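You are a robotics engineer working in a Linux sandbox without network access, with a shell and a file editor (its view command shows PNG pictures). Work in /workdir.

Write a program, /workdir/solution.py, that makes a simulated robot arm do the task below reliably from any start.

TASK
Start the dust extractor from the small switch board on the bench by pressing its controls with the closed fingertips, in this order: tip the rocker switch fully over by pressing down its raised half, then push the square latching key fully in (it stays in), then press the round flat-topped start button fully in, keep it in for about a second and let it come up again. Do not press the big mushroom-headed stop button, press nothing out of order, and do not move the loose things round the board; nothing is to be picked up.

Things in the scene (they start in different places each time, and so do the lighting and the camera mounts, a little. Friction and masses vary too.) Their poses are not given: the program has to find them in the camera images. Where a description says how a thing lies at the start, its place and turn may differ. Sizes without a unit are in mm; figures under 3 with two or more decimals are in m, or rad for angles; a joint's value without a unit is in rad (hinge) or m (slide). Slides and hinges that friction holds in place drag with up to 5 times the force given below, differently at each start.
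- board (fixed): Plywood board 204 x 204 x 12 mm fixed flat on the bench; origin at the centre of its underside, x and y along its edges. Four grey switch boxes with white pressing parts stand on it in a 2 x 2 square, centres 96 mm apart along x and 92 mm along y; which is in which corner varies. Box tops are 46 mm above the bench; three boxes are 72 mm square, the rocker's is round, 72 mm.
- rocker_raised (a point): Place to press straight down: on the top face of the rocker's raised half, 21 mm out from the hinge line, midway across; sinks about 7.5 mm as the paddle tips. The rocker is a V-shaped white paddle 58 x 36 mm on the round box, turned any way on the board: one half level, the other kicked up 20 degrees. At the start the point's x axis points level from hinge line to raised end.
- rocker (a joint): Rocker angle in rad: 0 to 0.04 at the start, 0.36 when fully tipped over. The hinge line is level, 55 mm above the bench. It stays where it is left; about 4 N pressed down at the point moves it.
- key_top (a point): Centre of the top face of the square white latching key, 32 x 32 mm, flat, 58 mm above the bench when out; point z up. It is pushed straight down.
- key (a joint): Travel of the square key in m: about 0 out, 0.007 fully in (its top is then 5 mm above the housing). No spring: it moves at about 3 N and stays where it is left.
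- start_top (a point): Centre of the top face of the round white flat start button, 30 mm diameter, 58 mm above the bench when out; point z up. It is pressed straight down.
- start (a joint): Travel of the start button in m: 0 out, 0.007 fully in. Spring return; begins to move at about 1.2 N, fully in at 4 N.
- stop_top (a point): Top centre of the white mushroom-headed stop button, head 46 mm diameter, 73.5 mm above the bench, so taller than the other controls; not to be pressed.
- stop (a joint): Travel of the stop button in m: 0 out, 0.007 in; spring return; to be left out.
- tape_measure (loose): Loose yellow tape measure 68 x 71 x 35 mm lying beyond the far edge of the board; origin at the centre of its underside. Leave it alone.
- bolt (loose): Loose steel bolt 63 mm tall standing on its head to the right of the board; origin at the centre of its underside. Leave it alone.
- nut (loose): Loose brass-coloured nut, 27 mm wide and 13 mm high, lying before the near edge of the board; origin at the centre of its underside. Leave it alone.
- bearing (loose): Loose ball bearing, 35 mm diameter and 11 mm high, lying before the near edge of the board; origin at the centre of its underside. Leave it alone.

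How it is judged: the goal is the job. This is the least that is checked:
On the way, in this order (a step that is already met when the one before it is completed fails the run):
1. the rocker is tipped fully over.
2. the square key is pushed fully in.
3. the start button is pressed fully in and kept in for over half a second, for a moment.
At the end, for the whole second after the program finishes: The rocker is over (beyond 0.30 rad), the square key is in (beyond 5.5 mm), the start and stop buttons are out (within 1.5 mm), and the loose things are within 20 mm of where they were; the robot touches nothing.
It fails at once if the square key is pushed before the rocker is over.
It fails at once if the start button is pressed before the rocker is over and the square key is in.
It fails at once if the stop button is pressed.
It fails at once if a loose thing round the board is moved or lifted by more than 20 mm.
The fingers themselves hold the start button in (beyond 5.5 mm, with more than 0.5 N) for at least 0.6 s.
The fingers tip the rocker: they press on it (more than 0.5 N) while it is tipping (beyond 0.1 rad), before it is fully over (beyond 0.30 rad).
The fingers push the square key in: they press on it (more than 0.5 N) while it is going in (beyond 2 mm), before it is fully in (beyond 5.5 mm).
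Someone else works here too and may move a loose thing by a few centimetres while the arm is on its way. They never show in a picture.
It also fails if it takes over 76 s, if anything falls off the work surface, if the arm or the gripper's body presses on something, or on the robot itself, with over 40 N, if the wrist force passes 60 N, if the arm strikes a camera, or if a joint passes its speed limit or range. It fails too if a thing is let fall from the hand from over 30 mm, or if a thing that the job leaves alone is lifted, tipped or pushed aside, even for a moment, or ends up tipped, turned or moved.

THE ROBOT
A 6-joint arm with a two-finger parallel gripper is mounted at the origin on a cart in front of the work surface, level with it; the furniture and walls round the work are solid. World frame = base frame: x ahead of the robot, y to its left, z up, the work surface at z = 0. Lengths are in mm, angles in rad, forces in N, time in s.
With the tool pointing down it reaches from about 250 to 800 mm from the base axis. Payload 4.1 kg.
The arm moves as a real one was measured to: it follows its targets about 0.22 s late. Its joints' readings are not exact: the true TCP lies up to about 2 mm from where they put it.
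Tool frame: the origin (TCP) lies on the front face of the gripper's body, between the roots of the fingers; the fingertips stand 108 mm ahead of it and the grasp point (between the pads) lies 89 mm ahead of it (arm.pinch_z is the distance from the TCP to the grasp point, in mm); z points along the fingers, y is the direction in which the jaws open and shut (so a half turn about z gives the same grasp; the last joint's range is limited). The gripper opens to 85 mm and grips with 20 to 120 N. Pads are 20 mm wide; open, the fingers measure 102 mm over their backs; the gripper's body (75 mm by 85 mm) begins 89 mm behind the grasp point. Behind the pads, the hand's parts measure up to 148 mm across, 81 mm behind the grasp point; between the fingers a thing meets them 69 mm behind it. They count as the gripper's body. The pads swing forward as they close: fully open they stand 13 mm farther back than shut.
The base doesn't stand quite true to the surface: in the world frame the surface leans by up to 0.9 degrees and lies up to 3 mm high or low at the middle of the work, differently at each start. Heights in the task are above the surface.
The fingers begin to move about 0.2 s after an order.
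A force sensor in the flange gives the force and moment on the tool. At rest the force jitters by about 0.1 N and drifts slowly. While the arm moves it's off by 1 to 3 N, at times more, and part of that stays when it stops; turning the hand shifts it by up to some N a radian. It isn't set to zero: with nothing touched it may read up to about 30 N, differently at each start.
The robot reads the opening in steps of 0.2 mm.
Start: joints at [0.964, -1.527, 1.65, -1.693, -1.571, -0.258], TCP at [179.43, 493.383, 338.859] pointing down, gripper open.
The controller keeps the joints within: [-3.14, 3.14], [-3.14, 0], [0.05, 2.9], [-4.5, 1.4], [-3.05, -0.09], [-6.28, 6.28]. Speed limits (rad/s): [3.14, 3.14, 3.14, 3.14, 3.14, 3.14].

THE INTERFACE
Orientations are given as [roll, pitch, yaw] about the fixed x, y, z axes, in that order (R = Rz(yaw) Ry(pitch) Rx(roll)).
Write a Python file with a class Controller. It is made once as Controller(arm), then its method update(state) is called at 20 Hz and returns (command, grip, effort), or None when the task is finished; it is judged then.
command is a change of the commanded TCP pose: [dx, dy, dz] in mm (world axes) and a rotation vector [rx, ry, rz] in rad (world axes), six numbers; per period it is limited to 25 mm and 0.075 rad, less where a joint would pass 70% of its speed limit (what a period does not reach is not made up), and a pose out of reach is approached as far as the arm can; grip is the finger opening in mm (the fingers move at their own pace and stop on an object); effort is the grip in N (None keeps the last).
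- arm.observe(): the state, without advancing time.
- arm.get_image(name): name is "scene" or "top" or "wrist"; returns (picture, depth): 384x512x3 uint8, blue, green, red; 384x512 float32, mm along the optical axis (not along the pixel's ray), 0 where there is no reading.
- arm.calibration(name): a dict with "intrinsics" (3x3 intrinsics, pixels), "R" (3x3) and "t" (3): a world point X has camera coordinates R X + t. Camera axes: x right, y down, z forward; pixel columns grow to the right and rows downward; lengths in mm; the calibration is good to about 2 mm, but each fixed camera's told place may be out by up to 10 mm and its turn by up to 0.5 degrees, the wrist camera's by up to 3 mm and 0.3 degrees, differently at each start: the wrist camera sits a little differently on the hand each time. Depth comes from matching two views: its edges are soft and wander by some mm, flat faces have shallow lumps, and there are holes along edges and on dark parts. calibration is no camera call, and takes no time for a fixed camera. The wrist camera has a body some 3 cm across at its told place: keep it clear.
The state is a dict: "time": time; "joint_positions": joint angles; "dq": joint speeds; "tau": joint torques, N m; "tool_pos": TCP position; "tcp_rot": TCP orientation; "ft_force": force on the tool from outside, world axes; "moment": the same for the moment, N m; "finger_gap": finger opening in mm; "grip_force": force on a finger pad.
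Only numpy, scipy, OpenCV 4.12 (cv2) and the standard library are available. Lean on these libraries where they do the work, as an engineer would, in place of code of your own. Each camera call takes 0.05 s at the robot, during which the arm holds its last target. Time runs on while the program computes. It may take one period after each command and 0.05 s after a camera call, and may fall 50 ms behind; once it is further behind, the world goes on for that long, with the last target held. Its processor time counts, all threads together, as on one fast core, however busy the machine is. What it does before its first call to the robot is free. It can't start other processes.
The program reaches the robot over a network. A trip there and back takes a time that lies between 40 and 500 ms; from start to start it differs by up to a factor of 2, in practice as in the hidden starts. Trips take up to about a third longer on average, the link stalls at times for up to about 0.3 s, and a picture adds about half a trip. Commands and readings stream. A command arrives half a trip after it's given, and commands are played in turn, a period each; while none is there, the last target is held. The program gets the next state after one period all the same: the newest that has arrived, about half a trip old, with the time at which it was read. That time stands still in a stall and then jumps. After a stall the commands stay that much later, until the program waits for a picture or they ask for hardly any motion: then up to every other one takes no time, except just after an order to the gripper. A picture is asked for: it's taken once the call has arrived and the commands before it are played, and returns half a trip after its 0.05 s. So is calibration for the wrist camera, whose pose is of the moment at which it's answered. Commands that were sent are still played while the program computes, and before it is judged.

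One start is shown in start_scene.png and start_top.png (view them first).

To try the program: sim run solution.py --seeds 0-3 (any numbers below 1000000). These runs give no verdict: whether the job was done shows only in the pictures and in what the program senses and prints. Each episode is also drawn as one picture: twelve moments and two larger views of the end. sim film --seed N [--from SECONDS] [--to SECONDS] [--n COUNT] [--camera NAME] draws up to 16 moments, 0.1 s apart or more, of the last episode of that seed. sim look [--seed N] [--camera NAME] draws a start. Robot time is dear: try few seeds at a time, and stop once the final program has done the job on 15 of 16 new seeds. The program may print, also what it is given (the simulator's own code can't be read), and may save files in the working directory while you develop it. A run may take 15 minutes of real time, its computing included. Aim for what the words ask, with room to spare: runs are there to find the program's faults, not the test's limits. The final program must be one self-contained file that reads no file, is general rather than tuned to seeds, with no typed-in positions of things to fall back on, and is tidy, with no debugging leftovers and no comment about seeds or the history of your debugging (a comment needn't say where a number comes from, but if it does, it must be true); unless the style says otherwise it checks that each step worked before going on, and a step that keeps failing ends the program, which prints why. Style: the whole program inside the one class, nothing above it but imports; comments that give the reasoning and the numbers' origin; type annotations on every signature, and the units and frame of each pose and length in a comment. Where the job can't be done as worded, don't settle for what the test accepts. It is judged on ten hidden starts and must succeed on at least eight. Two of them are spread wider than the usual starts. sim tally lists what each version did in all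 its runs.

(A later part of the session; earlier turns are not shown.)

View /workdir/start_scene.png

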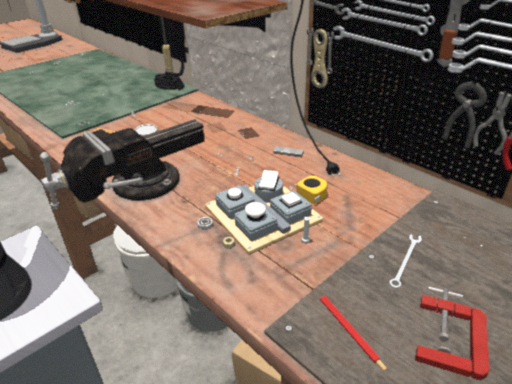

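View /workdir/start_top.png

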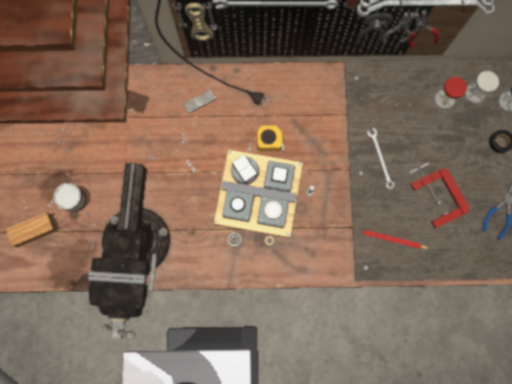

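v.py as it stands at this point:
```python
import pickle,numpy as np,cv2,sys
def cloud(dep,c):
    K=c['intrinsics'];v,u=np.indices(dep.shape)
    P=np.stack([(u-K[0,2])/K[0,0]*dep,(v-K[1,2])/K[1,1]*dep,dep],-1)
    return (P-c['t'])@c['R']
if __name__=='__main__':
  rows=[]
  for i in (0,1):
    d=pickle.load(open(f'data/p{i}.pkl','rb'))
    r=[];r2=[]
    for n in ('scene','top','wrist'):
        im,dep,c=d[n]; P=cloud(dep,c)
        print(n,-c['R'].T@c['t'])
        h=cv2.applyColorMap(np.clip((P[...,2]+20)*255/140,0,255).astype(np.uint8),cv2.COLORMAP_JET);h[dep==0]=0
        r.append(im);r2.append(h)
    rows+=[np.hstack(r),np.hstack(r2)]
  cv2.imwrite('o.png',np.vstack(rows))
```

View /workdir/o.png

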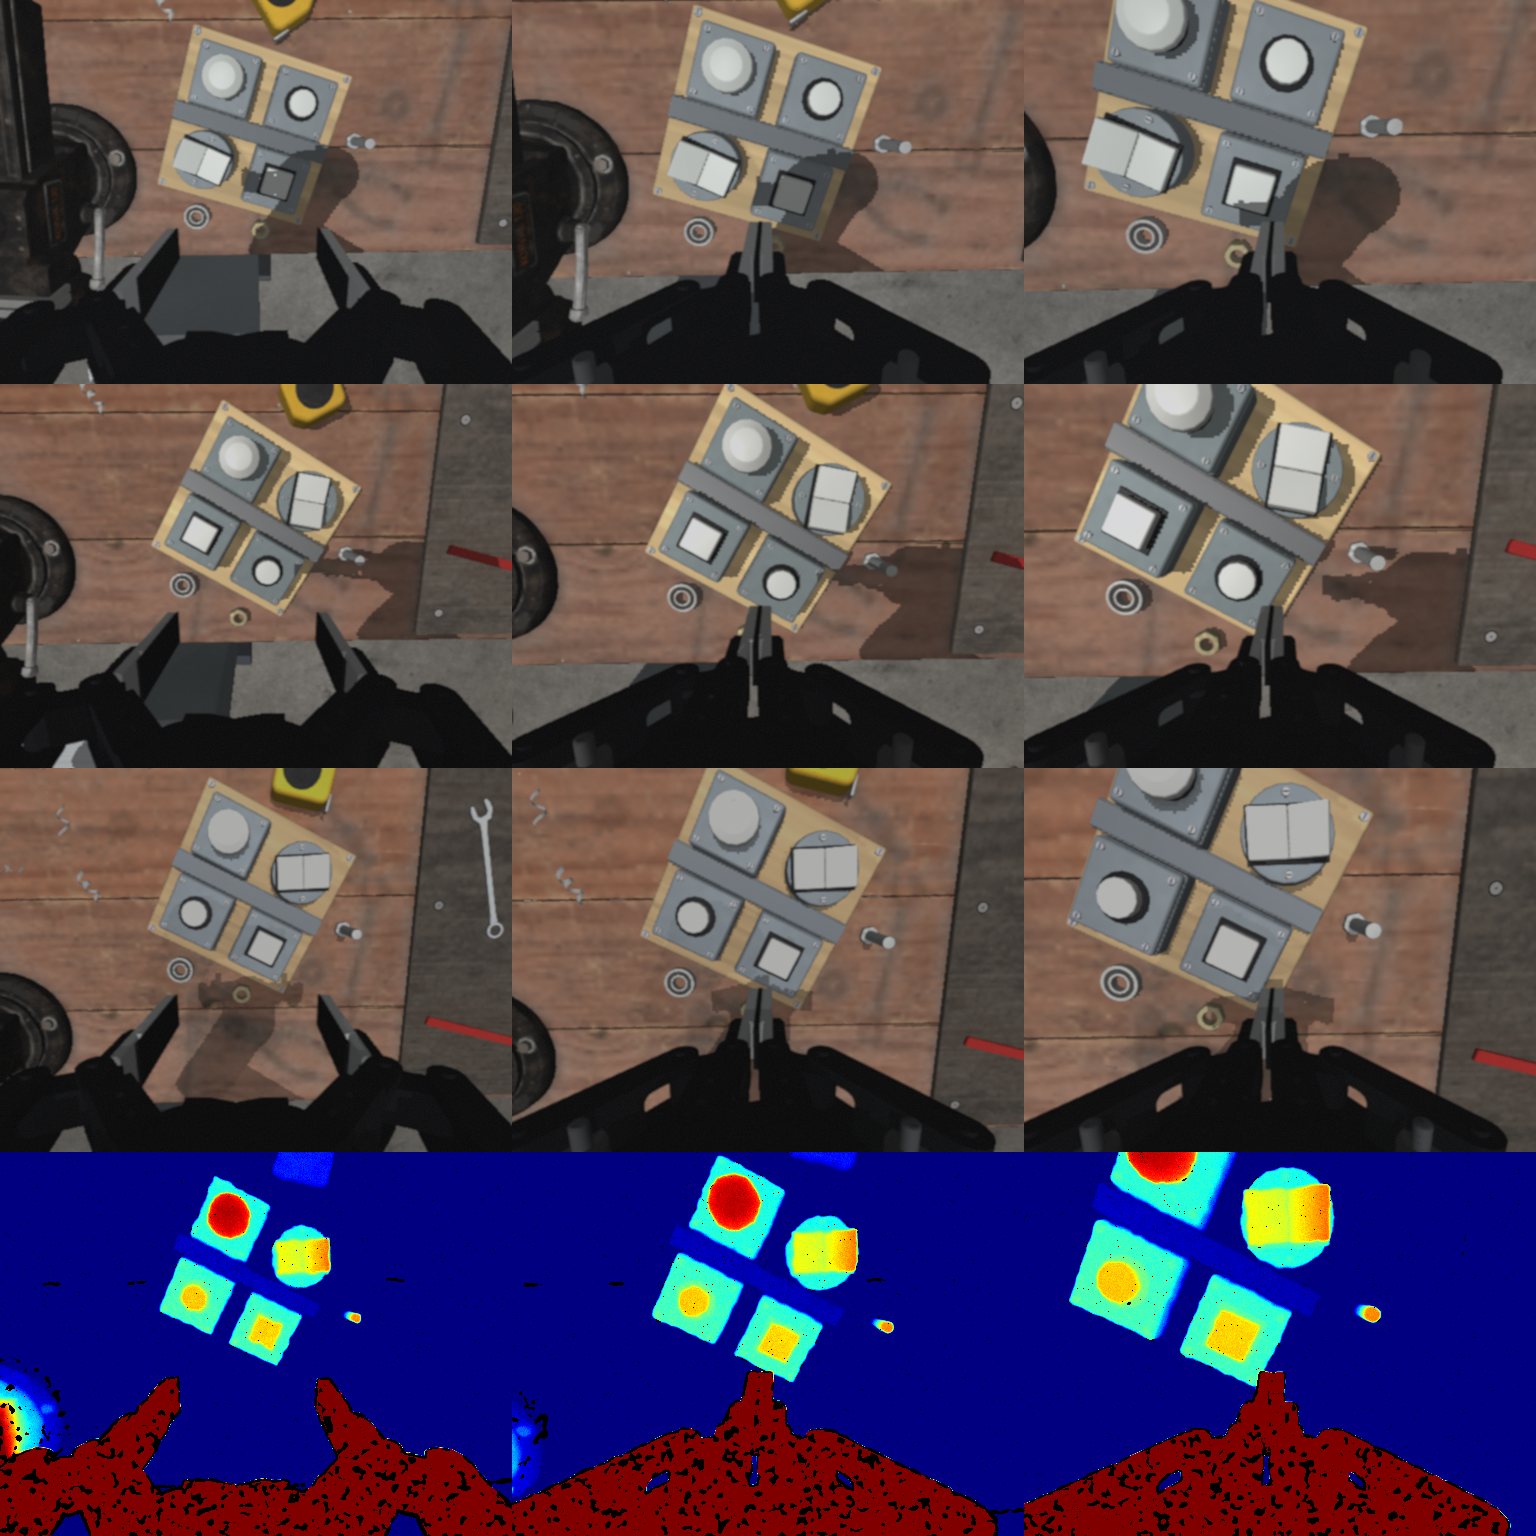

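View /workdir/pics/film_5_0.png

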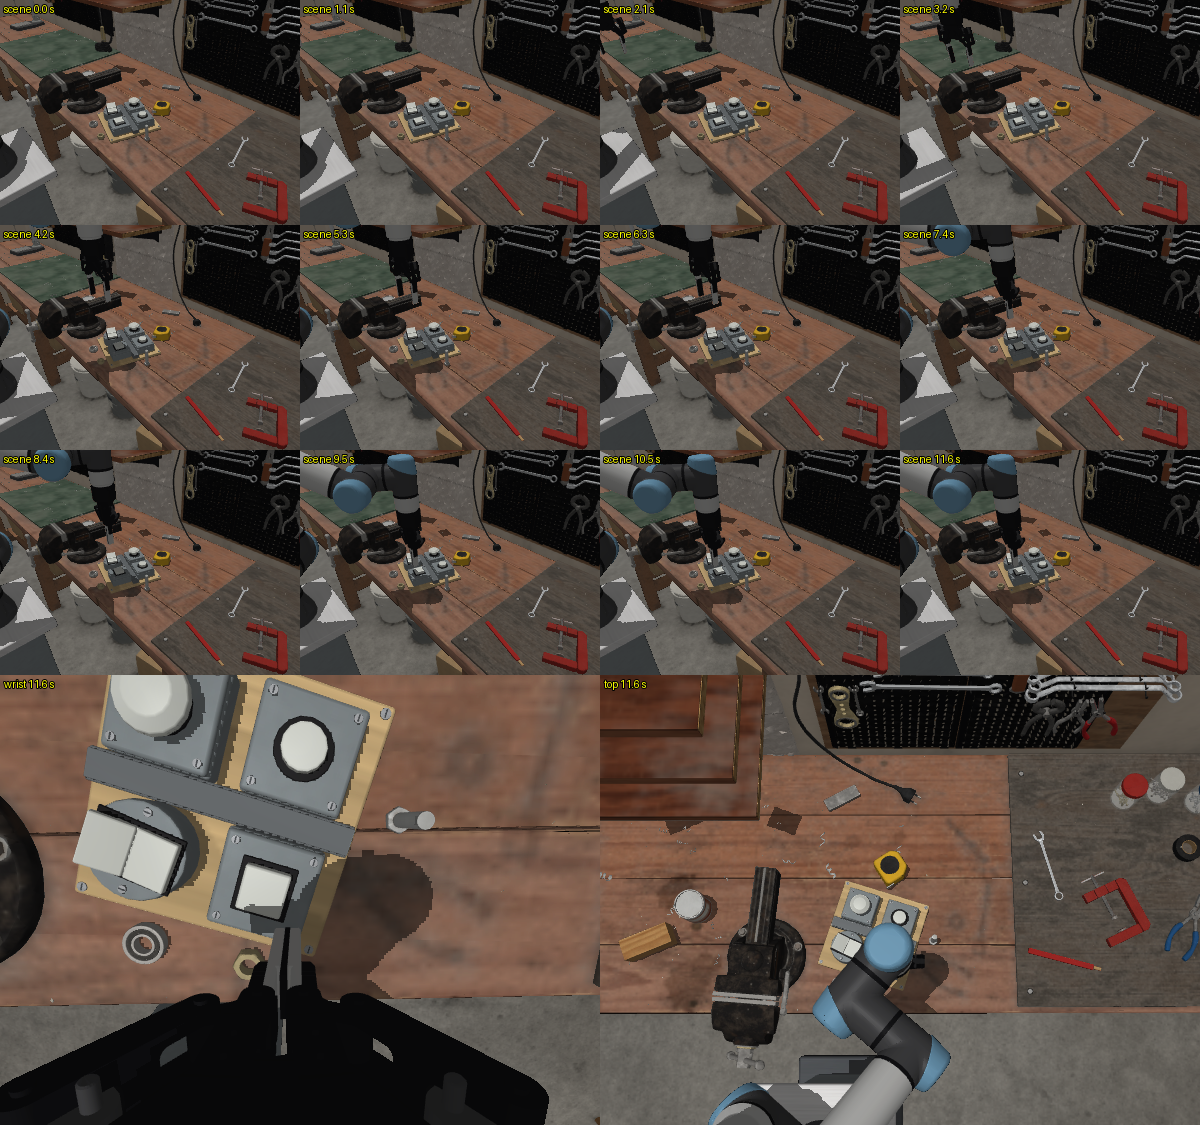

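```bash
cd /workdir; cat > v2.py <<'E'
import cv2,numpy as np,pickle,glob
from v import cloud
from scipy.interpolate import griddata
rows=[]
for f in sorted(glob.glob('data/w_*')):
  d=pickle.load(open(f,'rb'));_,cx,cy=f[:-4].split('_');c0=np.array([int(cx),-int(cy)])
  r=[]
  for k in ('w0','w1','w2'):
    im,dep,c,st=d[k];P=cloud(dep,c);m=(dep>0)&(abs(P[...,:2]-c0).max(-1)<130)&(P[...,2]<90);Q=P[m]
    g=np.arange(125,-125,-.5);X,Y=np.meshgrid(g+c0[0],g+c0[1],indexing='ij')
    H=griddata(Q[:,:2],Q[:,2],(X,Y),method='nearest')
    r.append(cv2.applyColorMap(np.clip((H-42)*255/30,0,255).astype(np.uint8),cv2.COLORMAP_TURBO))
    hh,e=np.histogram(Q[:,2],np.arange(-10,90,.5)); 
    from scipy.signal import find_peaks
    print(f,k,e[find_peaks(hh,prominence=60)[0]]+.25)
    F=P[(dep>0)&(dep<230)]-st['tool_pos'];F=F[(F[:,2]<-95)&(abs(F[:,1])<15)&(abs(F[:,0])<30)]
    if len(F):print(np.percentile(F,[2,50,98],axis=0).round(1).T.tolist(),st['finger_gap'])
  rows.append(np.hstack(r))
cv2.imwrite('o.png',np.vstack(rows))
E
python3 v2.py
```

View /workdir/o.png

```text
data/w_486_110.pkl w0 [ 2.75  6.25 16.75 32.25 37.75 49.75 61.25 77.25]
data/w_486_110.pkl w1 [ 2.25  6.25 16.75 32.25 49.75 61.25 77.25]
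[[-8.3, 7.7, 9.5], [-7.6, -0.2, 10.3], [-134.6, -101.1, -95.6]] 0.0
data/w_486_110.pkl w2 [ 2.75  6.75 16.75 32.25 50.25 61.75 77.75]
[[-7.1, 20.9, 29.7], [-7.8, 4.6, 14.4], [-143.9, -141.9, -95.7]] 0.0
data/w_494_198.pkl w0 [-2.25  0.25 10.75 26.75 32.25 45.25 53.75 57.25 71.25]
data/w_494_198.pkl w1 [-2.25  0.25 10.75 26.25 31.75 44.75 54.25 56.75 71.75]
[[-10.1, 8.3, 9.5], [-7.3, -0.5, 10.2], [-131.1, -101.7, -95.4]] 0.0
data/w_494_198.pkl w2 [-2.25  0.75 10.75 26.25 45.25 54.25 57.25 71.75]
[[-17.0, 8.4, 9.5], [-11.9, 0.5, 12.1], [-133.3, -100.8, -95.3]] 0.0
data/w_618_218.pkl w0 [ 5.25 16.75 32.75 36.75 51.25 59.75 63.75 76.25]
data/w_618_218.pkl w1 [ 4.75 16.25 32.75 36.25 51.25 60.25 63.25 76.75]
[[-13.1, 9.7, 11.6], [-7.6, 0.5, 14.0], [-127.5, -100.3, -95.3]] 0.0
data/w_618_218.pkl w2 [ 5.25 16.25 32.75 51.75 60.25 63.25 76.75]
[[-12.0, 10.5, 29.2], [-10.8, 0.0, 14.3], [-142.5, -100.3, -95.4]] 0.0
```

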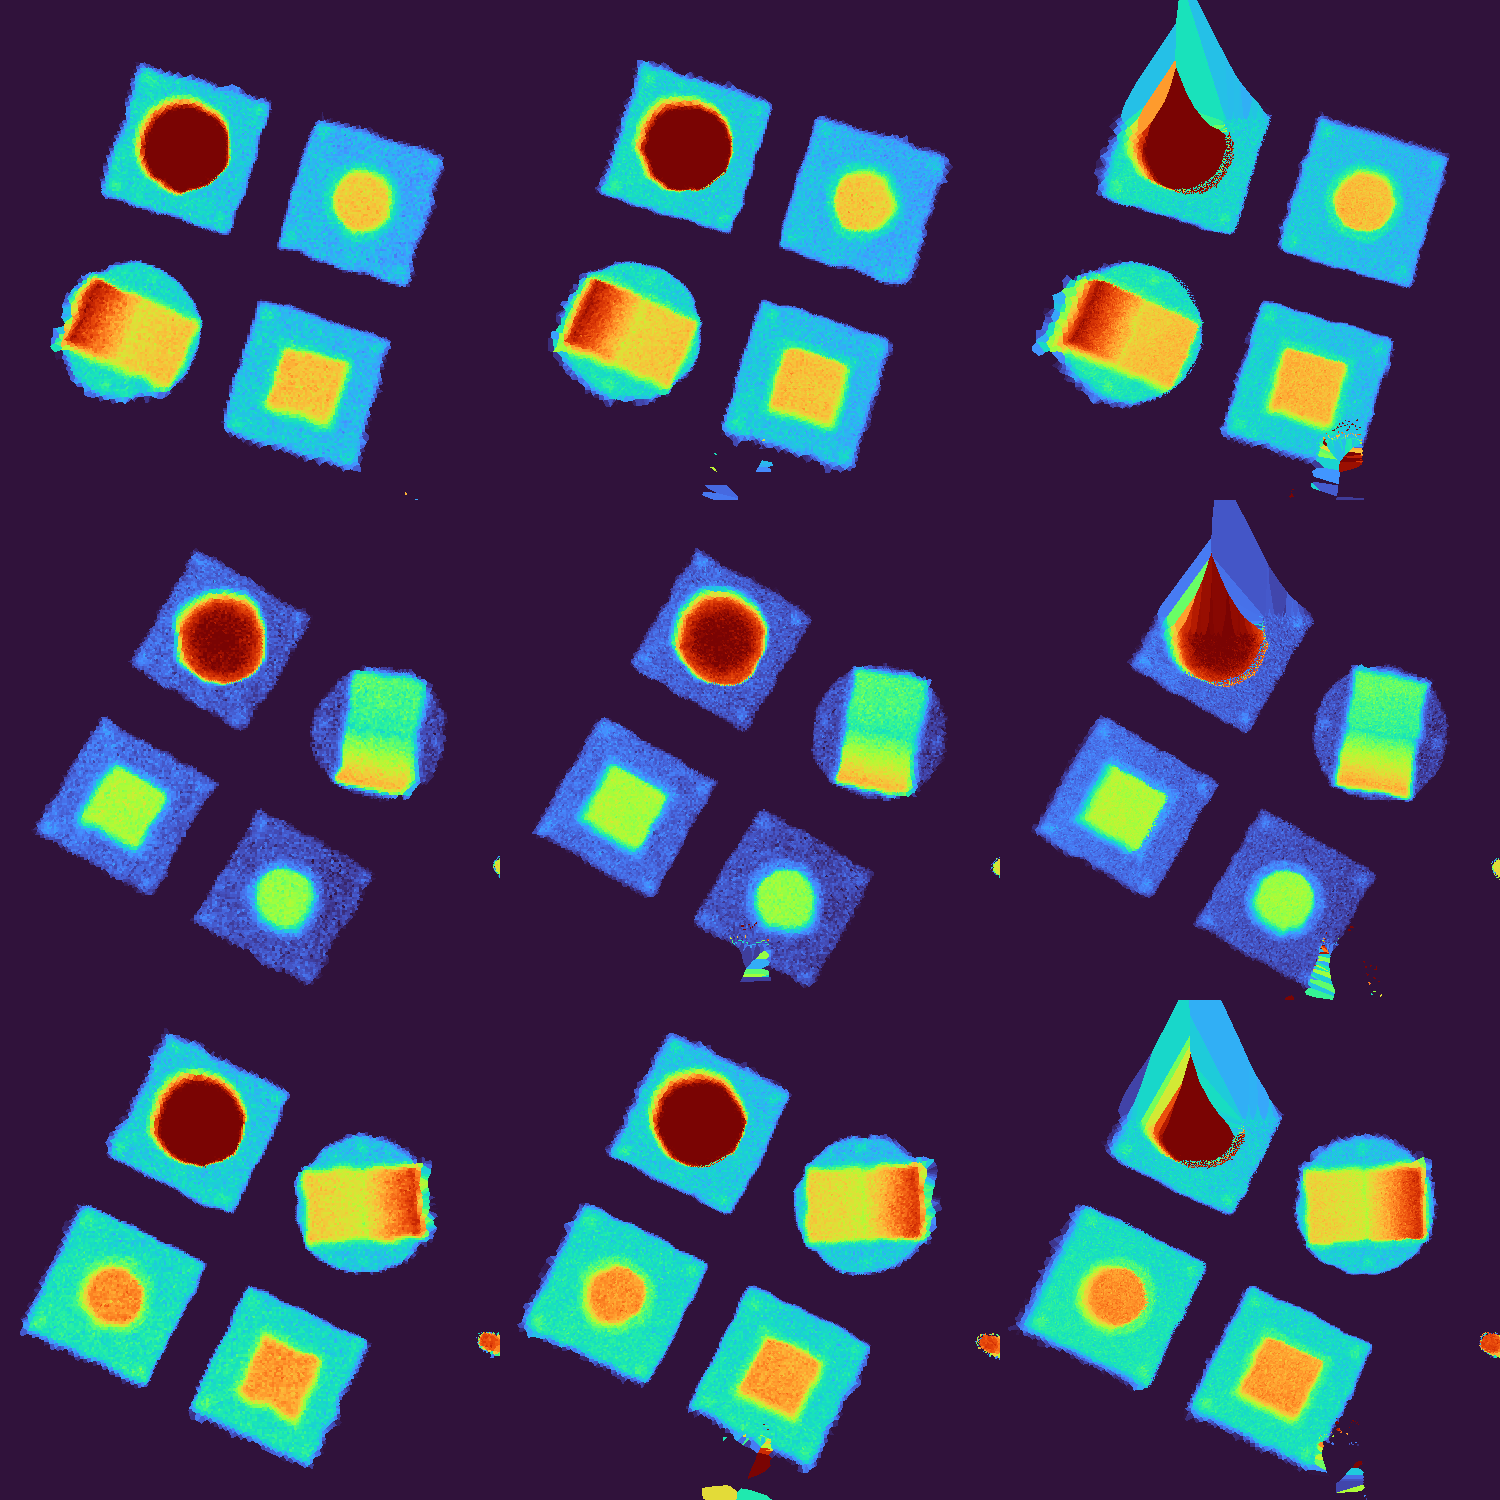

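```bash
cd /workdir; python3 -c "
import cv2,numpy as np,pickle,glob
from v import cloud
d=pickle.load(open('data/w_486_110.pkl','rb'))
im,dep,c,st=d['w0'];P=cloud(dep,c)[dep>215]
ys=range(160,0,-10)
print('    ',' '.join('%4d'%y for y in ys))
for x in range(620,280,-20):
  print('%4d'%x,' '.join('%4d'%(np.percentile(P[m,2],97) if (m:=(abs(P[:,0]-x)<10)&(abs(P[:,1]-y)<5)).any() else -1) for y in ys))
for k in ('w0','w1'):
  im,dep,c,st=d[k];P=cloud(dep,c)[(dep>0)&(dep<200)]-st['tool_pos']
  for z in range(-110,10,10):
    m=abs(P[:,2]-z)<5
    if m.sum()>10: print(k,z,np.percentile(P[m,1],[.5,99.5]).round(),np.percentile(P[m,0],99).round())
"; for s in $(seq 8 27); do sim look --seed $s --camera top >/dev/null; done; python3 -c "
import cv2,numpy as np,glob,re
fs=sorted(glob.glob('pics/look_*'),key=lambda f:int(re.findall(r'\d+',f)[0]))[6:]
ims=[cv2.imread(f)[60:320,90:400] for f in fs]
cv2.imwrite('o.png',np.vstack([np.hstack(ims[i:i+5]) for i in range(0,20,5)]))"
```

View /workdir/o.png

```text
      160  150  140  130  120  110  100   90   80   70   60   50   40   30   20   10
 620   -1   10   21   32   10    9    9    9    9    8    8    8    8    8    7    7
 600   -1   -1   18   23   45   68  114    9    8    8    8    8    8    8    8    8
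 580   -1   -1   18   30   45   68  129    9    9    9    9    8    8    8    8    7
 560   -1    9   17   10   10   87  130    9    9    8    9    8    8    8    8    7
 540   -1   11   22   38   49  131  130    9    9    9    8    8    8    8    8    7
 520   -1   13   28   33   58  131  130    9    9    8    8    8    8    8    8    8
 500   -1   -1   29   41  130  131  129   32   26    9    8    8    8    8    8    8
 480   -1   -1   -1   48  131  131   45   39   32   31   27    8    8    8    8    8
 460   -1   -1   -1  130  131  131  100   94   44   33   37   26    8    8    8   15
 440   -1   -1   -1  131  142  149  148  141   47   43   39   30    8    8    9   19
 420   -1   -1   -1   -1   -1  158  157  156   47   42   32   30    8    8   18   20
 400   -1   -1   -1   -1   -1  161  158  156   67   40   31   27    8    8   13   19
 380   -1   -1   -1   -1  159  159  158  156   71   68   28    8    8    8    8    8
 360   -1   -1   -1   -1  166  166  166  165  165  163    9    8    8    8   33   66
 340   -1   -1   -1   25  168  168  167  170  166  170    9   40   17   12   40   24
 320   -1   -1   18   31  169  175  172  119  153  163  154  153   41   30   -1   -1
 300   -1    5   17   10   10   62   99  113  136  120    9   17   -1   -1   -1  219
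w0 -100 [-91. 126.] 8.0
w0 -90 [-72. 132.] 10.0
w0 -80 [-93.  75.] 10.0
w0 -70 [-93. 105.] 10.0
w0 -60 [-64.  85.] 10.0
w0 -50 [-87.  84.] 10.0
w0 -40 [-94.  88.] 10.0
w0 -30 [-83.  83.] 10.0
w0 -20 [-91.  87.] 12.0
w0 -10 [-80.  74.] 13.0
w0 0 [-73.  71.] 17.0
w1 -100 [-15.  18.] 10.0
w1 -90 [-116.   75.] 10.0
w1 -80 [-115.   85.] 10.0
w1 -70 [-66. 146.] 10.0
w1 -60 [-46.  59.] 10.0
w1 -50 [-62.  45.] 10.0
w1 -40 [-82.  70.] 10.0
w1 -30 [-79.  76.] 13.0
w1 -20 [-67.  52.] 13.0
w1 -10 [-67.  56.] 15.0
w1 0 [-57.  53.] 17.0
```

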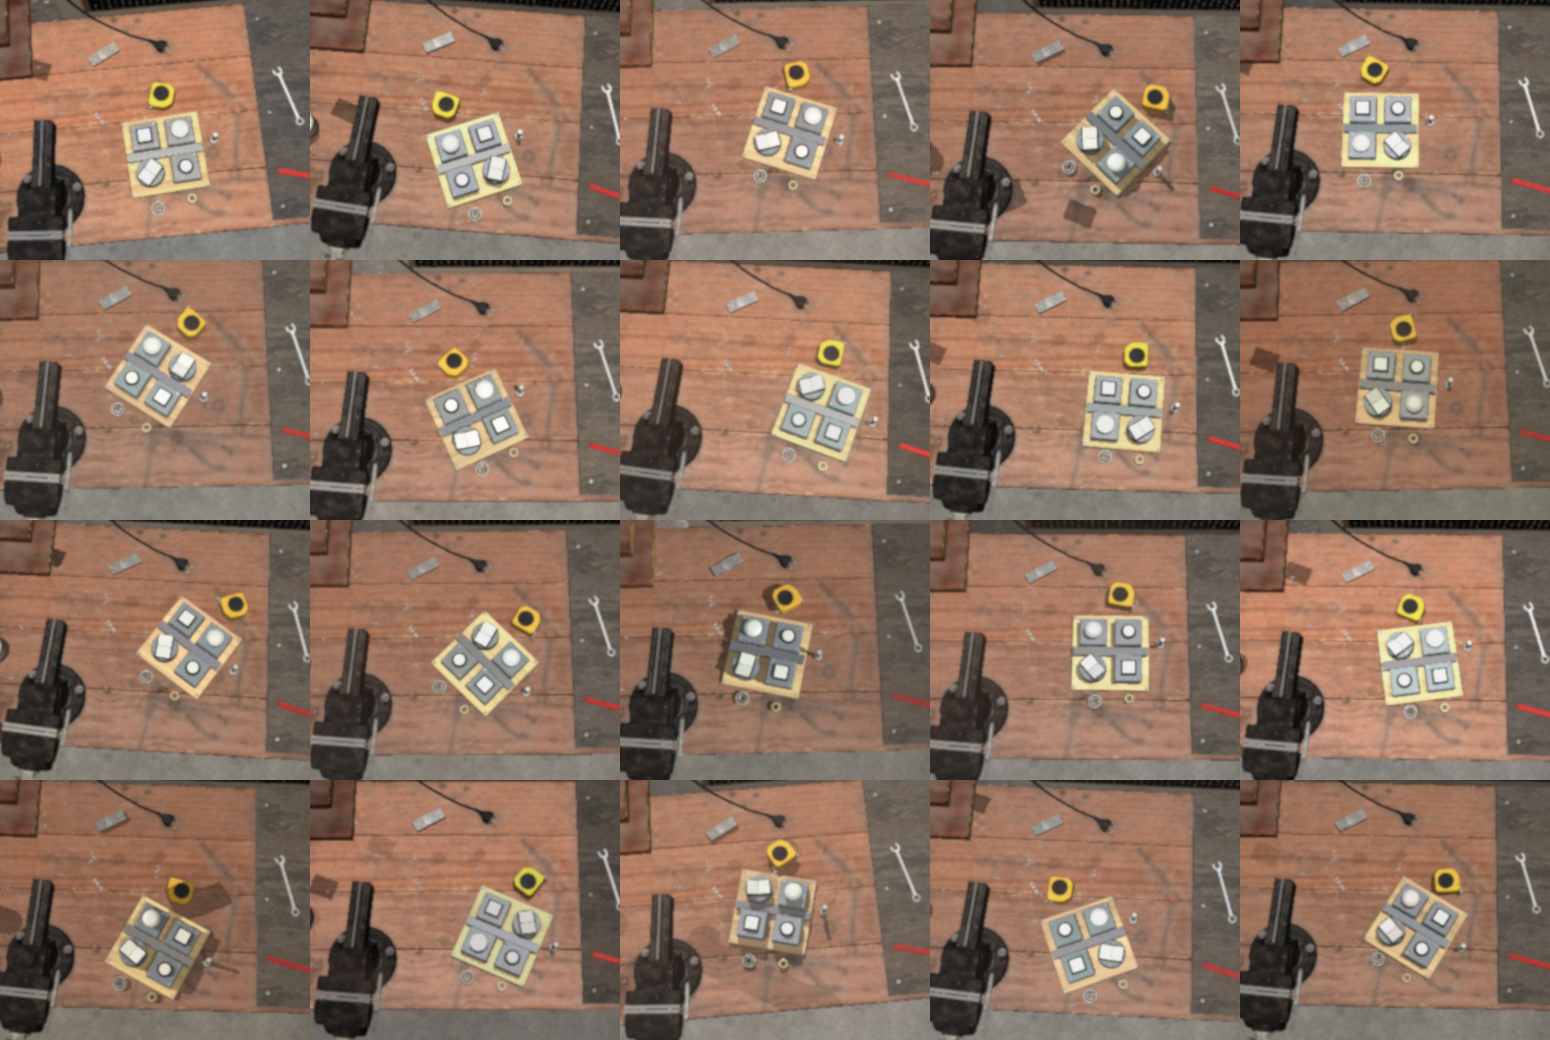

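```bash
cd /workdir; cat > percept.py <<'E'
import cv2
import numpy as np
from scipy import ndimage
class P:
    BOX_H=46.0; BOX_OFFSET=47.0
    def _cloud(self,depth,cal):
        k = cal["intrinsics"]
        row, col = np.nonzero(depth > 0)
        d = depth[row, col]
        cam = np.stack([(col - k[0, 2]) / k[0, 0] * d, (row - k[1, 2]) / k[1, 1] * d, d], 1)
        return (cam - cal["t"]) @ cal["R"]
    def _height_map(self, points, corner, shape, cell):
        index = np.round((points[:, :2] - corner) / cell).astype(int)
        inside = ((index >= 0) & (index < shape)).all(1)
        flat = np.ravel_multi_index(index[inside].T, shape)
        count = np.bincount(flat, minlength=np.prod(shape)).reshape(shape)
        total = np.bincount(flat, np.clip(points[inside, 2], -20, 100), np.prod(shape)).reshape(shape)
        nearest = ndimage.distance_transform_edt(count == 0, return_distances=False, return_indices=True)
        return (total / np.maximum(count, 1))[tuple(nearest)].astype(np.float32)
    def _match_board(self, points, corner, size):
        cell=4.0
        heights = self._height_map(points, corner, tuple((size/cell).astype(int)), cell)
        x, y = np.mgrid[-32:33, -32:33] * cell
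        best=(-1,None,0)
        for a in np.radians(np.arange(0, 90, 3)):
            u = np.abs(x*np.cos(a)+y*np.sin(a))-47; v=np.abs(y*np.cos(a)-x*np.sin(a))-47
            model=np.select([np.hypot(u,v)<19,np.maximum(abs(u),abs(v))<36,np.maximum(u,v)<55],[60,46,12]).astype(np.float32)
            fit=cv2.matchTemplate(heights,cv2.GaussianBlur(model,(0,0),1.2),cv2.TM_CCOEFF_NORMED)
            _,s,_,at=cv2.minMaxLoc(fit)
            if s>best[0]: best=(s,corner+(np.array(at[::-1])+32)*cell,a)
        return best
    def _plane(self, pts):
        A=np.c_[pts[:,:2],np.ones(len(pts))]
        c=np.array([0,0,np.median(pts[:,2])])
        for tol in (4,2.5,1.5):
            m=abs(A@c-pts[:,2])<tol
            c=np.linalg.lstsq(A[m],pts[m,2],rcond=None)[0]
        return c
    def read(self, points, centre):
        points=points[(points[:,2]<100)&(abs(points[:,:2]-centre).max(1)<160)]
        s,centre,a=self._match_board(points,centre-160,np.array([320,320]))
        t=a+np.pi/4+np.arange(4)*np.pi/2
        boxes=centre+47*2**.5*np.c_[np.cos(t),np.sin(t)]
        r=np.linalg.norm(points[:,None,:2]-boxes,axis=2).min(1)
        pl=self._plane(points[(r>24)&(r<32)])
        rel=points.copy(); rel[:,2]-=points[:,:2]@pl[:2]+pl[2]
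        out=[]
        print('score',round(s,3),centre,pl.round(4))
        for b in boxes:
            H=self._height_map(rel,b-45,(91,91),1.0)
            H=cv2.medianBlur(H,3)
            top=np.median(H[38:53,38:53])
            lab,n=ndimage.label(H>min(top*0.66,12))
            m=ndimage.binary_fill_holes(lab==lab[45,45])
            xy=np.argwhere(m)+b-45
            c=xy.mean(0);w,V=np.linalg.eigh(np.cov(xy.T))
            z=(xy-c)@[1,1j]
            sq=abs((z**4).sum())/(abs(z)**4).sum()
            print('  top %.1f area %d size %s sq %.2f'%(top,m.sum(),np.sqrt(12*w).round(1),sq),c.round(1),(c-b).round(1))
            if np.sqrt(12*w[1])>50 and top<20:
                ax=V[:,1];u=(rel[:,:2]-c)@ax;v=(rel[:,:2]-c)@V[:,0]
                for sg in(1,-1):
                    k=(sg*u>5)&(sg*u<22)&(abs(v)<12)
                    print('     ',sg*ax,np.polyfit(sg*u[k],rel[k,2],1).round(3))
if __name__=='__main__':
    import pickle,glob,time
    p=P()
    for f in sorted(glob.glob('data/w_*')):
        d=pickle.load(open(f,'rb'))
        t=time.time();s,c,a=p._match_board(p._cloud(*d['top'][1:3]),np.array([150,-650]),np.array([800,1300]));print(s,c,time.time()-t)
        for k in('w0','w1'):
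            t=time.time();p.read(p._cloud(*d[k][1:3]),c);print(time.time()-t)
E
python3 percept.py
cat > probe2.py <<'E'
import sys; sys.path.insert(0,'/workdir')
E
sed '/^    def run(s):/,$d' probe.py > probe2.py; cat >> probe2.py <<'E'
    def run(s):
        s.p=s.st['tool_pos'].copy();s.R=Ro.from_euler('xyz',s.st['tcp_rot']);s.grip=0
        yield from s.move([440,-110,260],0)
        L=[]
        for name,p in (('rocker',(466,-32,69)),('key',(418,-139,61.5)),('start',(510,-166,61.5))):
            yield from s.move([p[0],p[1],200],0)
            yield from s.move([p[0],p[1],p[2]+108+5],0)
            f0=s.st['ft_force'].copy()
            for i in range(250):
                f=s.st['ft_force']-f0
                L.append(np.r_[s.st['time'],s.p[2],s.st['tool_pos'],f,s.st['finger_gap']])
                if f[2]>24: break
                s.p[2]-=.075
                yield np.array([0,0,-.075,0,0,0])
            for i in range(25):
                L.append(np.r_[s.st['time'],s.p[2],s.st['tool_pos'],s.st['ft_force']-f0,s.st['finger_gap']])
                yield np.zeros(6)
            yield from s.move([p[0],p[1],200],0)
        np.save('data/log.npy',L)
E
```

```text
0.9442391991615295 [ 486. -110.] 0.19778180122375488
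score 0.955 [ 478. -106.] [-2.20000e-03  2.00000e-02  5.36065e+01]
  top 10.2 area 2137 size [35.7 59.8] sq 0.03 [445.4 -48.9] [-2.4 -2.1]
      [0.37504489 0.92700665] [0.351 9.128]
      [-0.37504489 -0.92700665] [0.089 8.341]
  top 11.7 area 993 size [30.2 32.9] sq 0.41 [ 418.8 -138.4] [-0.  -2.2]
  top 12.1 area 661 size [24.4 26. ] sq 0.01 [ 510.5 -165.7] [ 2.3 -0.4]
  top 26.9 area 1588 size [38.9 39.1] sq 0.01 [537.8 -77. ] [ 0.6 -1.1]
0.16054606437683105
score 0.95 [ 478. -106.] [-1.90000e-03  1.96000e-02  5.34376e+01]
  top 10.4 area 2149 size [36.  59.3] sq 0.05 [445.4 -48.7] [-2.4 -1.9]
      [0.36758758 0.92998891] [0.382 9.163]
      [-0.36758758 -0.92998891] [0.066 8.62 ]
  top 11.6 area 1036 size [31.4 32.7] sq 0.36 [ 418.3 -138.8] [-0.4 -2.6]
  top 12.0 area 682 size [25.2 25.9] sq 0.06 [ 510.2 -166.5] [ 2.  -1.3]
  top 26.9 area 1622 size [39.1 39.8] sq 0.03 [538.3 -77.6] [ 1.  -1.8]
0.1586742401123047
0.9375701546669006 [ 494. -198.] 0.13643836975097656
score 0.943 [ 482. -198.] [4.30000e-03 1.27000e-02 4.54413e+01]
  top 11.7 area 1008 size [30.7 32.5] sq 0.38 [ 466.  -134.7] [ 1.2 -0.9]
  top 12.1 area 656 size [24.5 25.8] sq 0.13 [ 420.3 -215. ] [2.5 0.2]
  top 10.2 area 2065 size [35.5 58.5] sq 0.08 [ 502.6 -263.4] [ 3.4 -1.2]
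      [-0.98899468  0.14795109] [0.364 8.796]
      [ 0.98899468 -0.14795109] [0.051 8.777]
  top 26.7 area 1591 size [38.8 39.3] sq 0.04 [ 549.8 -183.5] [ 3.6 -2.7]
0.15135693550109863
score 0.939 [ 482. -198.] [4.10000e-03 1.32000e-02 4.56673e+01]
  top 11.6 area 1022 size [31.6 32.1] sq 0.39 [ 465.3 -135.2] [ 0.5 -1.4]
  top 12.0 area 701 size [25.8 26. ] sq 0.05 [ 419.4 -215.3] [ 1.6 -0.1]
  top 10.4 area 2121 size [35.9 59.4] sq 0.07 [ 502.7 -263.8] [ 3.4 -1.6]
      [-0.98859176  0.15061985] [0.35  8.986]
      [ 0.98859176 -0.15061985] [0.037 9.214]
  top 26.7 area 1624 size [38.1 40.8] sq 0.08 [ 549.9 -183.2] [ 3.7 -2.4]
0.16112637519836426
0.9279894232749939 [ 618. -218.] 0.14761781692504883
score 0.928 [ 618. -210.] [-1.16000e-02  6.30000e-03  5.96916e+01]
  top 12.1 area 651 size [24.3 25.7] sq 0.06 [ 595.4 -149.7] [-2.  -2.9]
  top 11.6 area 966 size [31.  31.4] sq 0.44 [ 554.8 -232.6] [-0.  -2.1]
  top 9.0 area 2140 size [36.6 59.2] sq 0.11 [ 641.2 -275.6] [ 2.7 -2.3]
      [-0.04687519  0.99890075] [0.06  8.577]
      [ 0.04687519 -0.99890075] [0.352 9.064]
  top 26.6 area 1612 size [38.8 39.7] sq 0.03 [ 682.8 -192.2] [ 1.6 -2.7]
0.14843082427978516
score 0.919 [ 618. -210.] [-1.17000e-02  7.70000e-03  5.99014e+01]
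  top 12.0 area 643 size [23.6 26.1] sq 0.02 [ 595.8 -150.4] [-1.7 -3.6]
  top 11.6 area 953 size [29.7 31.8] sq 0.37 [ 554.8 -232.8] [ 0.  -2.2]
  top 9.2 area 2158 size [36.8 59.1] sq 0.12 [ 641.2 -276.2] [ 2.7 -3. ]
      [-0.07868156  0.9968998 ] [0.044 8.932]
      [ 0.07868156 -0.9968998 ] [0.347 9.359]
  top 26.4 area 1633 size [39.  40.1] sq 0.04 [ 683.  -192.1] [ 1.8 -2.6]
0.16269731521606445
```

```bash
cd /workdir; sed -i 's/(466,-32,69)/(452.5,-31,69)/' probe2.py; sim run probe2.py --seeds 0; python3 -c "
import numpy as np
np.set_printoptions(suppress=True,linewidth=150,precision=2)
L=np.load('data/log.npy')
for r in L[::4]: print(r)
"
```

```text
seed 0: ran (56.78 s)
  peaks (forces smoothed over 0.04 s; joint_speed as a share of its limit): {'wrist_N': 39.66, 'joint_speed': 0.22}
  printed:
    5.0917 [-0.00262581 -0.00546259  0.02373311] [ 10.01664958   1.38011231 -12.69033208]
    6.75 [-0.00128632  0.00043029  0.0251622 ] [ 10.71529659   1.20941376 -12.0535405 ]
    8.2417 [0.00454204 0.02047523 0.02188507] [ 11.13262819   1.64250407 -12.30262661]
    22.5917 [-6.00631251e-05  2.54019378e-03  1.56916544e-02] [ 10.60256931   1.42773341 -13.02906619]
    24.35 [0.01063932 0.03238341 0.01402244] [ 11.29337513   1.38171078 -13.66009404]
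    25.8417 [-0.00230857  0.00416502  0.03017648] [ 10.36026292   1.07089678 -11.65115913]
    38.7417 [ 0.00032717  0.0114579  -0.01140034] [ 10.95744963   1.15502132 -13.17976467]
    40.4 [-0.04257371  0.01546003  0.01064831] [ 10.26137073   1.19774322 -13.15618842]
    41.9 [-0.00341263  0.00814777  0.01956142] [ 10.38927003   1.48748853 -12.568522  ]
    55.25 [ 0.00253855 -0.00135789  0.00234014] [  9.98790195   1.77401123 -13.36838418]
seed 0 drawn, picture: /workdir/pics/film_6_0.png
1 run
[  8.24 182.   452.5  -30.98 182.02   0.     0.     0.     0.  ]
[  8.45 181.7  452.49 -30.97 182.     0.19   0.14   0.11   0.  ]
[  8.64 181.4  452.5  -30.98 181.95  -0.22  -0.18  -0.16   0.  ]
[  8.85 181.1  452.5  -30.99 181.71   0.    -0.02  -0.24   0.  ]
[  9.05 180.8  452.49 -30.99 181.41  -0.56  -0.67  -0.28   0.  ]
[  9.25 180.5  452.49 -30.97 181.11  -0.67  -0.53   0.25   0.  ]
[  9.44 180.2  452.5  -30.98 180.85  -0.79  -0.44   0.4    0.  ]
[  9.65 179.9  452.49 -30.99 180.52  -0.69  -1.15   0.21   0.  ]
[  9.84 179.6  452.51 -30.98 180.24  -0.42  -1.32   0.37   0.  ]
[ 10.05 179.3  452.51 -31.   179.94  -0.91  -1.29   0.2    0.  ]
[ 10.24 179.   452.51 -31.   179.65  -0.48  -1.13   0.63   0.  ]
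[ 10.45 178.7  452.5  -30.99 179.32  -0.55  -0.85   0.2    0.  ]
[ 10.65 178.4  452.5  -31.   179.02  -0.34  -0.85   0.61   0.  ]
[ 10.84 178.1  452.5  -31.   178.76  -0.49  -0.74   0.69   0.  ]
[ 11.05 177.8  452.5  -31.   178.41  -0.48  -0.64   0.28   0.  ]
[ 11.25 177.5  452.5  -30.98 178.12  -0.96  -0.92  -0.11   0.  ]
[ 11.45 177.2  452.51 -30.99 177.84  -1.28  -0.67  -0.31   0.  ]
[ 11.64 176.9  452.5  -30.96 177.55  -1.42  -0.73   0.15   0.  ]
[ 11.85 176.6  452.51 -31.   177.23  -0.84  -0.8   -0.2    0.  ]
[ 12.04 176.3  452.5  -31.   176.96  -0.5   -0.79  -0.35   0.  ]
[ 12.25 176.   452.48 -31.   176.61  -0.41  -0.4   -0.33   0.  ]
[ 12.45 175.7  452.5  -30.98 176.32  -0.89  -0.46  -0.2    0.  ]
[ 12.65 175.4  452.49 -30.98 176.04  -0.34  -0.23  -0.07   0.  ]
[ 12.85 175.1  452.52 -31.   175.77  -0.57  -0.11   0.74   0.  ]
[ 13.04 174.8  452.55 -31.   175.58  -1.39   0.05   3.94   0.  ]
[ 13.25 174.5  452.57 -31.   175.41  -3.03   0.35   7.61   0.  ]
[ 13.45 174.2  452.61 -30.99 175.24  -4.6    1.03   9.88   0.  ]
[ 13.64 173.9  452.62 -30.97 174.96  -4.13   0.83   9.48   0.  ]
[ 13.85 173.6  452.63 -30.91 174.64  -3.8    1.68   9.97   0.  ]
[ 14.05 173.3  452.64 -30.87 174.35  -4.17   2.58  10.07   0.  ]
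[ 14.25 173.   452.67 -30.86 174.08  -3.93   2.82  10.53   0.  ]
[ 14.45 172.7  452.68 -30.81 173.8   -3.8    2.79  10.42   0.  ]
[ 14.65 172.4  452.69 -30.78 173.49  -3.48   3.06  10.09   0.  ]
[ 14.85 172.1  452.71 -30.75 173.19  -3.16   3.35  10.29   0.  ]
[ 15.04 171.8  452.75 -30.71 172.93  -3.19   3.98  10.14   0.  ]
[ 15.25 171.5  452.75 -30.7  172.62  -2.91   4.34  10.86   0.  ]
[ 15.45 171.2  452.77 -30.65 172.33  -2.61   4.69  10.49   0.  ]
[ 15.65 170.9  452.78 -30.62 172.03  -2.06   4.54  10.29   0.  ]
[ 15.85 170.6  452.78 -30.57 171.72  -2.25   5.58  10.54   0.  ]
[ 16.04 170.3  452.8  -30.55 171.45  -1.94   5.84  10.41   0.  ]
[ 16.24 170.   452.8  -30.52 171.15  -2.03   6.44  10.68   0.  ]
[ 16.45 169.7  452.82 -30.49 170.84  -1.87   6.88  10.33   0.  ]
[ 16.64 169.4  452.83 -30.46 170.54  -1.72   7.58  10.5    0.  ]
[ 16.85 169.1  452.83 -30.43 170.24  -1.51   7.92  10.34   0.  ]
[ 17.05 168.8  452.85 -30.41 169.95  -0.99   7.51  10.42   0.  ]
[ 17.25 168.5  452.86 -30.38 169.64  -1.5    8.03  10.25   0.  ]
[ 17.45 168.2  452.86 -30.37 169.34  -1.06   7.6   10.32   0.  ]
[ 17.65 167.9  452.87 -30.36 169.04  -1.15   7.44   9.16   0.  ]
[ 17.85 167.6  452.86 -30.32 168.72  -1.27   8.67   9.16   0.  ]
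[ 18.05 167.3  452.87 -30.3  168.44  -0.47   8.66  10.01   0.  ]
[ 18.24 167.   452.88 -30.29 168.15  -0.66   8.68   9.47   0.  ]
[ 18.44 166.7  452.88 -30.28 167.83  -0.18   8.75   9.82   0.  ]
[ 18.65 166.4  452.88 -30.24 167.51  -0.11   9.27   9.7    0.  ]
[ 18.84 166.1  452.89 -30.22 167.24  -0.41   9.36   9.5    0.  ]
[ 19.05 165.8  452.89 -30.23 166.91   0.62   8.65   9.74   0.  ]
[ 19.25 165.5  452.89 -30.23 166.63   0.35   9.52   9.87   0.  ]
[ 19.44 165.2  452.91 -30.21 166.42  -1.21   9.92  12.71   0.  ]
[ 19.65 164.9  452.95 -30.23 166.33  -3.48  10.86  18.86   0.  ]
[ 19.85 164.6  452.97 -30.23 166.19  -6.16  11.55  24.44   0.  ]
[ 20.   164.6  453.   -30.22 166.16  -7.99  12.29  29.01   0.  ]
[ 20.2  164.6  453.01 -30.22 166.06 -10.13  12.86  34.17   0.  ]
[ 20.4  164.6  453.   -30.23 166.04 -11.25  13.04  35.21   0.  ]
[ 20.6  164.6  453.03 -30.24 166.04 -10.89  13.01  35.55   0.  ]
[ 20.79 164.6  453.01 -30.22 166.04 -10.96  12.94  35.37   0.  ]
[ 20.99 164.6  453.01 -30.23 166.04 -11.08  13.22  35.5    0.  ]
[  25.94  174.35  418.   -138.99  174.51    0.22   -0.19   -0.31    0.  ]
[  26.15  174.05  418.   -138.99  174.5     0.07   -0.29   -0.11    0.  ]
[  26.35  173.75  417.99 -138.98  174.35    0.18   -0.23   -0.32    0.  ]
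[  26.55  173.45  417.99 -138.99  174.08   -0.2    -0.63   -0.68    0.  ]
[  26.74  173.15  418.   -138.98  173.8    -0.31   -0.5    -0.66    0.  ]
[  26.92  172.85  418.   -138.99  173.53   -0.25   -0.83   -0.72    0.  ]
[  27.15  172.55  418.   -138.98  173.17    0.17   -0.65   -0.79    0.  ]
[  27.35  172.25  418.   -139.    173.02    0.34   -0.62   -1.09    0.  ]
[  27.55  171.95  417.99 -138.98  172.67    0.02   -0.11   -0.59    0.  ]
[  27.74  171.65  417.99 -139.    172.35   -0.07   -0.25   -0.91    0.  ]
[  27.95  171.35  417.99 -138.97  172.03   -0.29   -0.35   -0.4     0.  ]
[  28.14  171.05  417.99 -138.99  171.74   -0.32    0.22   -0.77    0.  ]
[  28.34  170.75  417.99 -138.99  171.44   -0.27    0.17   -0.44    0.  ]
[  28.55  170.45  417.99 -138.98  171.13    0.17   -0.11   -0.87    0.  ]
[  28.74  170.15  418.   -138.99  170.85    0.15    0.2    -0.69    0.  ]
[  28.94  169.85  417.99 -138.99  170.52    0.37    0.36   -0.35    0.  ]
[  29.15  169.55  418.   -138.98  170.22    0.25   -0.21   -0.7     0.  ]
[  29.34  169.25  417.99 -138.99  169.93    0.14    0.12   -0.5     0.  ]
[  29.55  168.95  418.   -138.98  169.63   -0.11    0.09   -0.98    0.  ]
[  29.74  168.65  418.   -138.99  169.34    0.54    0.29   -1.06    0.  ]
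[  29.95  168.35  418.   -139.    169.04   -0.08    0.33   -1.09    0.  ]
[  30.14  168.05  418.   -138.98  168.74    0.25    0.3    -0.57    0.  ]
[  30.35  167.75  417.99 -139.    168.43    0.57    0.37   -1.      0.  ]
[  30.55  167.45  417.99 -138.99  168.19    0.57   -0.31   -0.8     0.  ]
[  30.75  167.15  418.02 -139.01  167.96   -1.22    1.26    3.86    0.  ]
[  30.94  166.85  418.01 -138.99  167.68   -1.57    0.77    4.18    0.  ]
[  31.15  166.55  418.02 -139.    167.38   -1.08    0.78    4.19    0.  ]
[  31.34  166.25  418.02 -138.99  167.11   -1.17    0.79    3.91    0.  ]
[  31.55  165.95  418.01 -138.99  166.79   -1.14    0.79    3.91    0.  ]
[  31.75  165.65  418.01 -138.99  166.47   -1.43    1.15    3.79    0.  ]
[  31.95  165.35  418.03 -138.99  166.17   -1.33    1.07    3.89    0.  ]
[  32.15  165.05  418.01 -138.99  165.85   -0.92    0.83    4.13    0.  ]
[  32.35  164.75  418.01 -138.99  165.57   -1.7     1.31    3.78    0.  ]
[  32.55  164.45  418.03 -138.99  165.29   -1.31    0.87    3.58    0.  ]
[  32.74  164.15  418.01 -138.99  164.99   -1.33    1.24    3.98    0.  ]
[  32.95  163.85  418.01 -138.97  164.66   -1.81    0.8     4.04    0.  ]
[  33.15  163.55  418.01 -138.98  164.37   -1.74    1.14    4.45    0.  ]
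[  33.35  163.25  418.01 -138.96  164.06   -1.25    1.06    4.23    0.  ]
[  33.55  162.95  418.02 -138.98  163.79   -1.61    1.31    3.89    0.  ]
[  33.74  162.65  418.02 -138.98  163.48   -1.84    1.2     3.39    0.  ]
[  33.95  162.35  418.02 -138.98  163.16   -1.84    1.03    4.17    0.  ]
[  34.15  162.05  418.01 -138.96  162.87   -1.3     1.2     4.02    0.  ]
[  34.34  161.75  418.   -138.99  162.57   -1.13    1.18    3.93    0.  ]
[  34.54  161.45  418.   -138.97  162.27   -1.55    1.28    4.38    0.  ]
[  34.75  161.15  418.   -138.99  161.95   -1.28    1.23    4.39    0.  ]
[  34.94  160.85  418.   -138.98  161.67   -1.15    1.04    3.78    0.  ]
[  35.14  160.55  418.   -138.96  161.37   -1.07    1.37    3.55    0.  ]
[  35.34  160.25  418.02 -138.98  161.14   -2.54    1.7     6.78    0.  ]
[  35.54  159.95  418.04 -138.98  161.     -4.71    2.69   11.76    0.  ]
[  35.75  159.65  418.06 -138.99  160.87   -7.16    3.99   17.08    0.  ]
[  35.95  159.35  418.06 -139.    160.73   -9.56    5.48   23.      0.  ]
[  36.1   159.28  418.08 -139.02  160.66  -11.2     6.22   27.26    0.  ]
[  36.3   159.28  418.08 -139.02  160.52  -13.24    7.9    32.29    0.  ]
[  36.5   159.28  418.09 -139.02  160.46  -14.46    8.58   34.98    0.  ]
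[  36.69  159.28  418.1  -139.01  160.46  -14.56    9.01   35.25    0.  ]
[  36.9   159.28  418.1  -139.01  160.46  -14.86    8.47   35.57    0.  ]
[  37.09  159.28  418.1  -139.01  160.47  -14.85    8.75   35.51    0.  ]
[  41.95  174.43  510.   -165.98  174.52    0.06    0.11   -0.12    0.  ]
[  42.15  174.13  509.98 -165.98  174.49   -0.11    0.36    0.02    0.  ]
[  42.35  173.83  509.99 -166.    174.45   -0.04   -0.05   -0.08    0.  ]
[  42.55  173.53  509.99 -166.    174.18   -0.07    0.03    0.46    0.  ]
[  42.74  173.23  509.99 -165.97  173.9     0.36   -0.26    0.1     0.  ]
[  42.95  172.93  510.   -165.99  173.61    0.39    0.04    0.63    0.  ]
[  43.15  172.63  510.01 -165.97  173.3     0.38   -0.19    0.44    0.  ]
[  43.34  172.33  510.01 -165.98  173.03    0.07   -0.04    0.17    0.  ]
[  43.55  172.03  510.   -165.99  172.7    -0.07    0.13    0.13    0.  ]
[  43.74  171.73  509.99 -165.98  172.4    -0.43    0.12    0.46    0.  ]
[  43.94  171.43  510.01 -166.    172.15   -0.08   -0.24    0.15    0.  ]
[  44.14  171.13  510.   -165.97  171.81    0.08   -0.19    0.13    0.  ]
[  44.34  170.83  509.99 -165.97  171.5    -0.43   -0.31   -0.19    0.  ]
[  44.54  170.53  510.   -165.98  171.22   -0.12   -0.46   -0.27    0.  ]
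[  44.75  170.23  510.   -165.98  170.9    -0.85   -0.21   -0.14    0.  ]
[  44.94  169.93  510.   -165.99  170.62   -0.07   -0.43   -0.11    0.  ]
[  45.15  169.63  509.99 -165.98  170.29   -0.21   -0.92   -0.51    0.  ]
[  45.35  169.33  509.98 -165.98  169.98   -0.24   -0.94   -0.19    0.  ]
[  45.55  169.03  509.99 -165.98  169.71   -0.19   -0.95   -0.33    0.  ]
[  45.75  168.73  510.   -165.99  169.41   -0.25   -0.64   -0.14    0.  ]
[  45.95  168.43  509.99 -166.01  169.11   -0.16   -0.53   -0.09    0.  ]
[  46.15  168.13  510.   -166.    168.82   -0.22   -0.44    0.19    0.  ]
[  46.34  167.83  510.   -166.    168.52   -0.5    -0.41   -0.15    0.  ]
[  46.55  167.53  509.99 -166.    168.21   -0.13   -0.58    0.27    0.  ]
[  46.75  167.23  510.01 -165.97  167.96   -0.35   -0.53    0.88    0.  ]
[  46.95  166.93  510.   -165.98  167.67   -0.36   -0.37    1.08    0.  ]
[  47.15  166.63  510.   -165.97  167.37   -0.36    0.03    1.54    0.  ]
[  47.34  166.33  510.   -165.99  167.09   -0.76    0.07    1.9     0.  ]
[  47.55  166.03  510.   -165.99  166.79   -0.71    0.12    1.8     0.  ]
[  47.75  165.73  510.01 -166.    166.47   -0.88   -0.02    1.86    0.  ]
[  47.95  165.43  509.99 -165.99  166.17   -0.49    0.12    2.06    0.  ]
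[  48.15  165.13  510.01 -165.98  165.9    -0.92   -0.3     2.33    0.  ]
[  48.35  164.83  510.01 -165.98  165.6    -1.07   -0.27    2.35    0.  ]
[  48.55  164.53  510.01 -165.98  165.3    -0.93   -0.31    2.59    0.  ]
[  48.75  164.23  510.01 -165.99  165.03   -0.48    0.45    2.86    0.  ]
[  48.95  163.93  510.   -165.98  164.71   -0.24    0.54    2.79    0.  ]
[  49.15  163.63  510.   -165.97  164.4    -1.06    0.39    3.47    0.  ]
[  49.35  163.33  510.   -165.99  164.13   -1.03    0.87    3.3     0.  ]
[  49.54  163.03  510.01 -165.98  163.85   -1.      0.63    3.21    0.  ]
[  49.74  162.73  510.   -165.97  163.52   -0.76    0.6     2.98    0.  ]
[  49.94  162.43  510.01 -165.96  163.27   -0.8     0.06    3.4     0.  ]
[  50.15  162.13  510.   -165.94  162.92   -0.75    0.21    3.41    0.  ]
[  50.35  161.83  510.   -165.97  162.64   -0.62    0.44    4.11    0.  ]
[  50.55  161.53  510.   -165.97  162.35   -1.03    0.87    3.3     0.  ]
[  50.73  161.23  510.01 -165.96  162.09   -1.17    0.44    3.61    0.  ]
[  50.95  160.93  510.01 -165.96  161.76   -1.14    0.47    3.63    0.  ]
[  51.15  160.63  510.01 -165.97  161.5    -1.52    0.08    3.5     0.  ]
[  51.35  160.33  510.   -165.96  161.17   -1.41    0.7     3.58    0.  ]
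[  51.55  160.03  510.01 -165.96  160.89   -1.98    1.4     5.51    0.  ]
[  51.75  159.73  510.01 -165.97  160.78   -3.57    1.86    9.37    0.  ]
[  51.95  159.43  510.03 -165.96  160.66   -5.55    2.71   13.47    0.  ]
[  52.14  159.13  510.05 -165.95  160.58   -7.27    3.7    17.18    0.  ]
[  52.35  158.83  510.04 -165.97  160.46   -9.49    4.37   21.01    0.  ]
[  52.5   158.6   510.05 -165.98  160.39  -10.76    5.03   24.09    0.  ]
[  52.7   158.6   510.06 -165.97  160.28  -12.83    5.9    28.41    0.  ]
[  52.9   158.6   510.07 -165.97  160.18  -14.1     6.55   31.72    0.  ]
[  53.09  158.6   510.05 -165.96  160.17  -14.35    7.01   32.15    0.  ]
[  53.29  158.6   510.06 -165.96  160.18  -14.3     6.98   32.53    0.  ]
[  53.5   158.6   510.07 -165.98  160.18  -14.56    7.01   32.54    0.  ]
[  53.7   158.6   510.05 -165.97  160.18  -14.36    7.11   32.85    0.  ]
```

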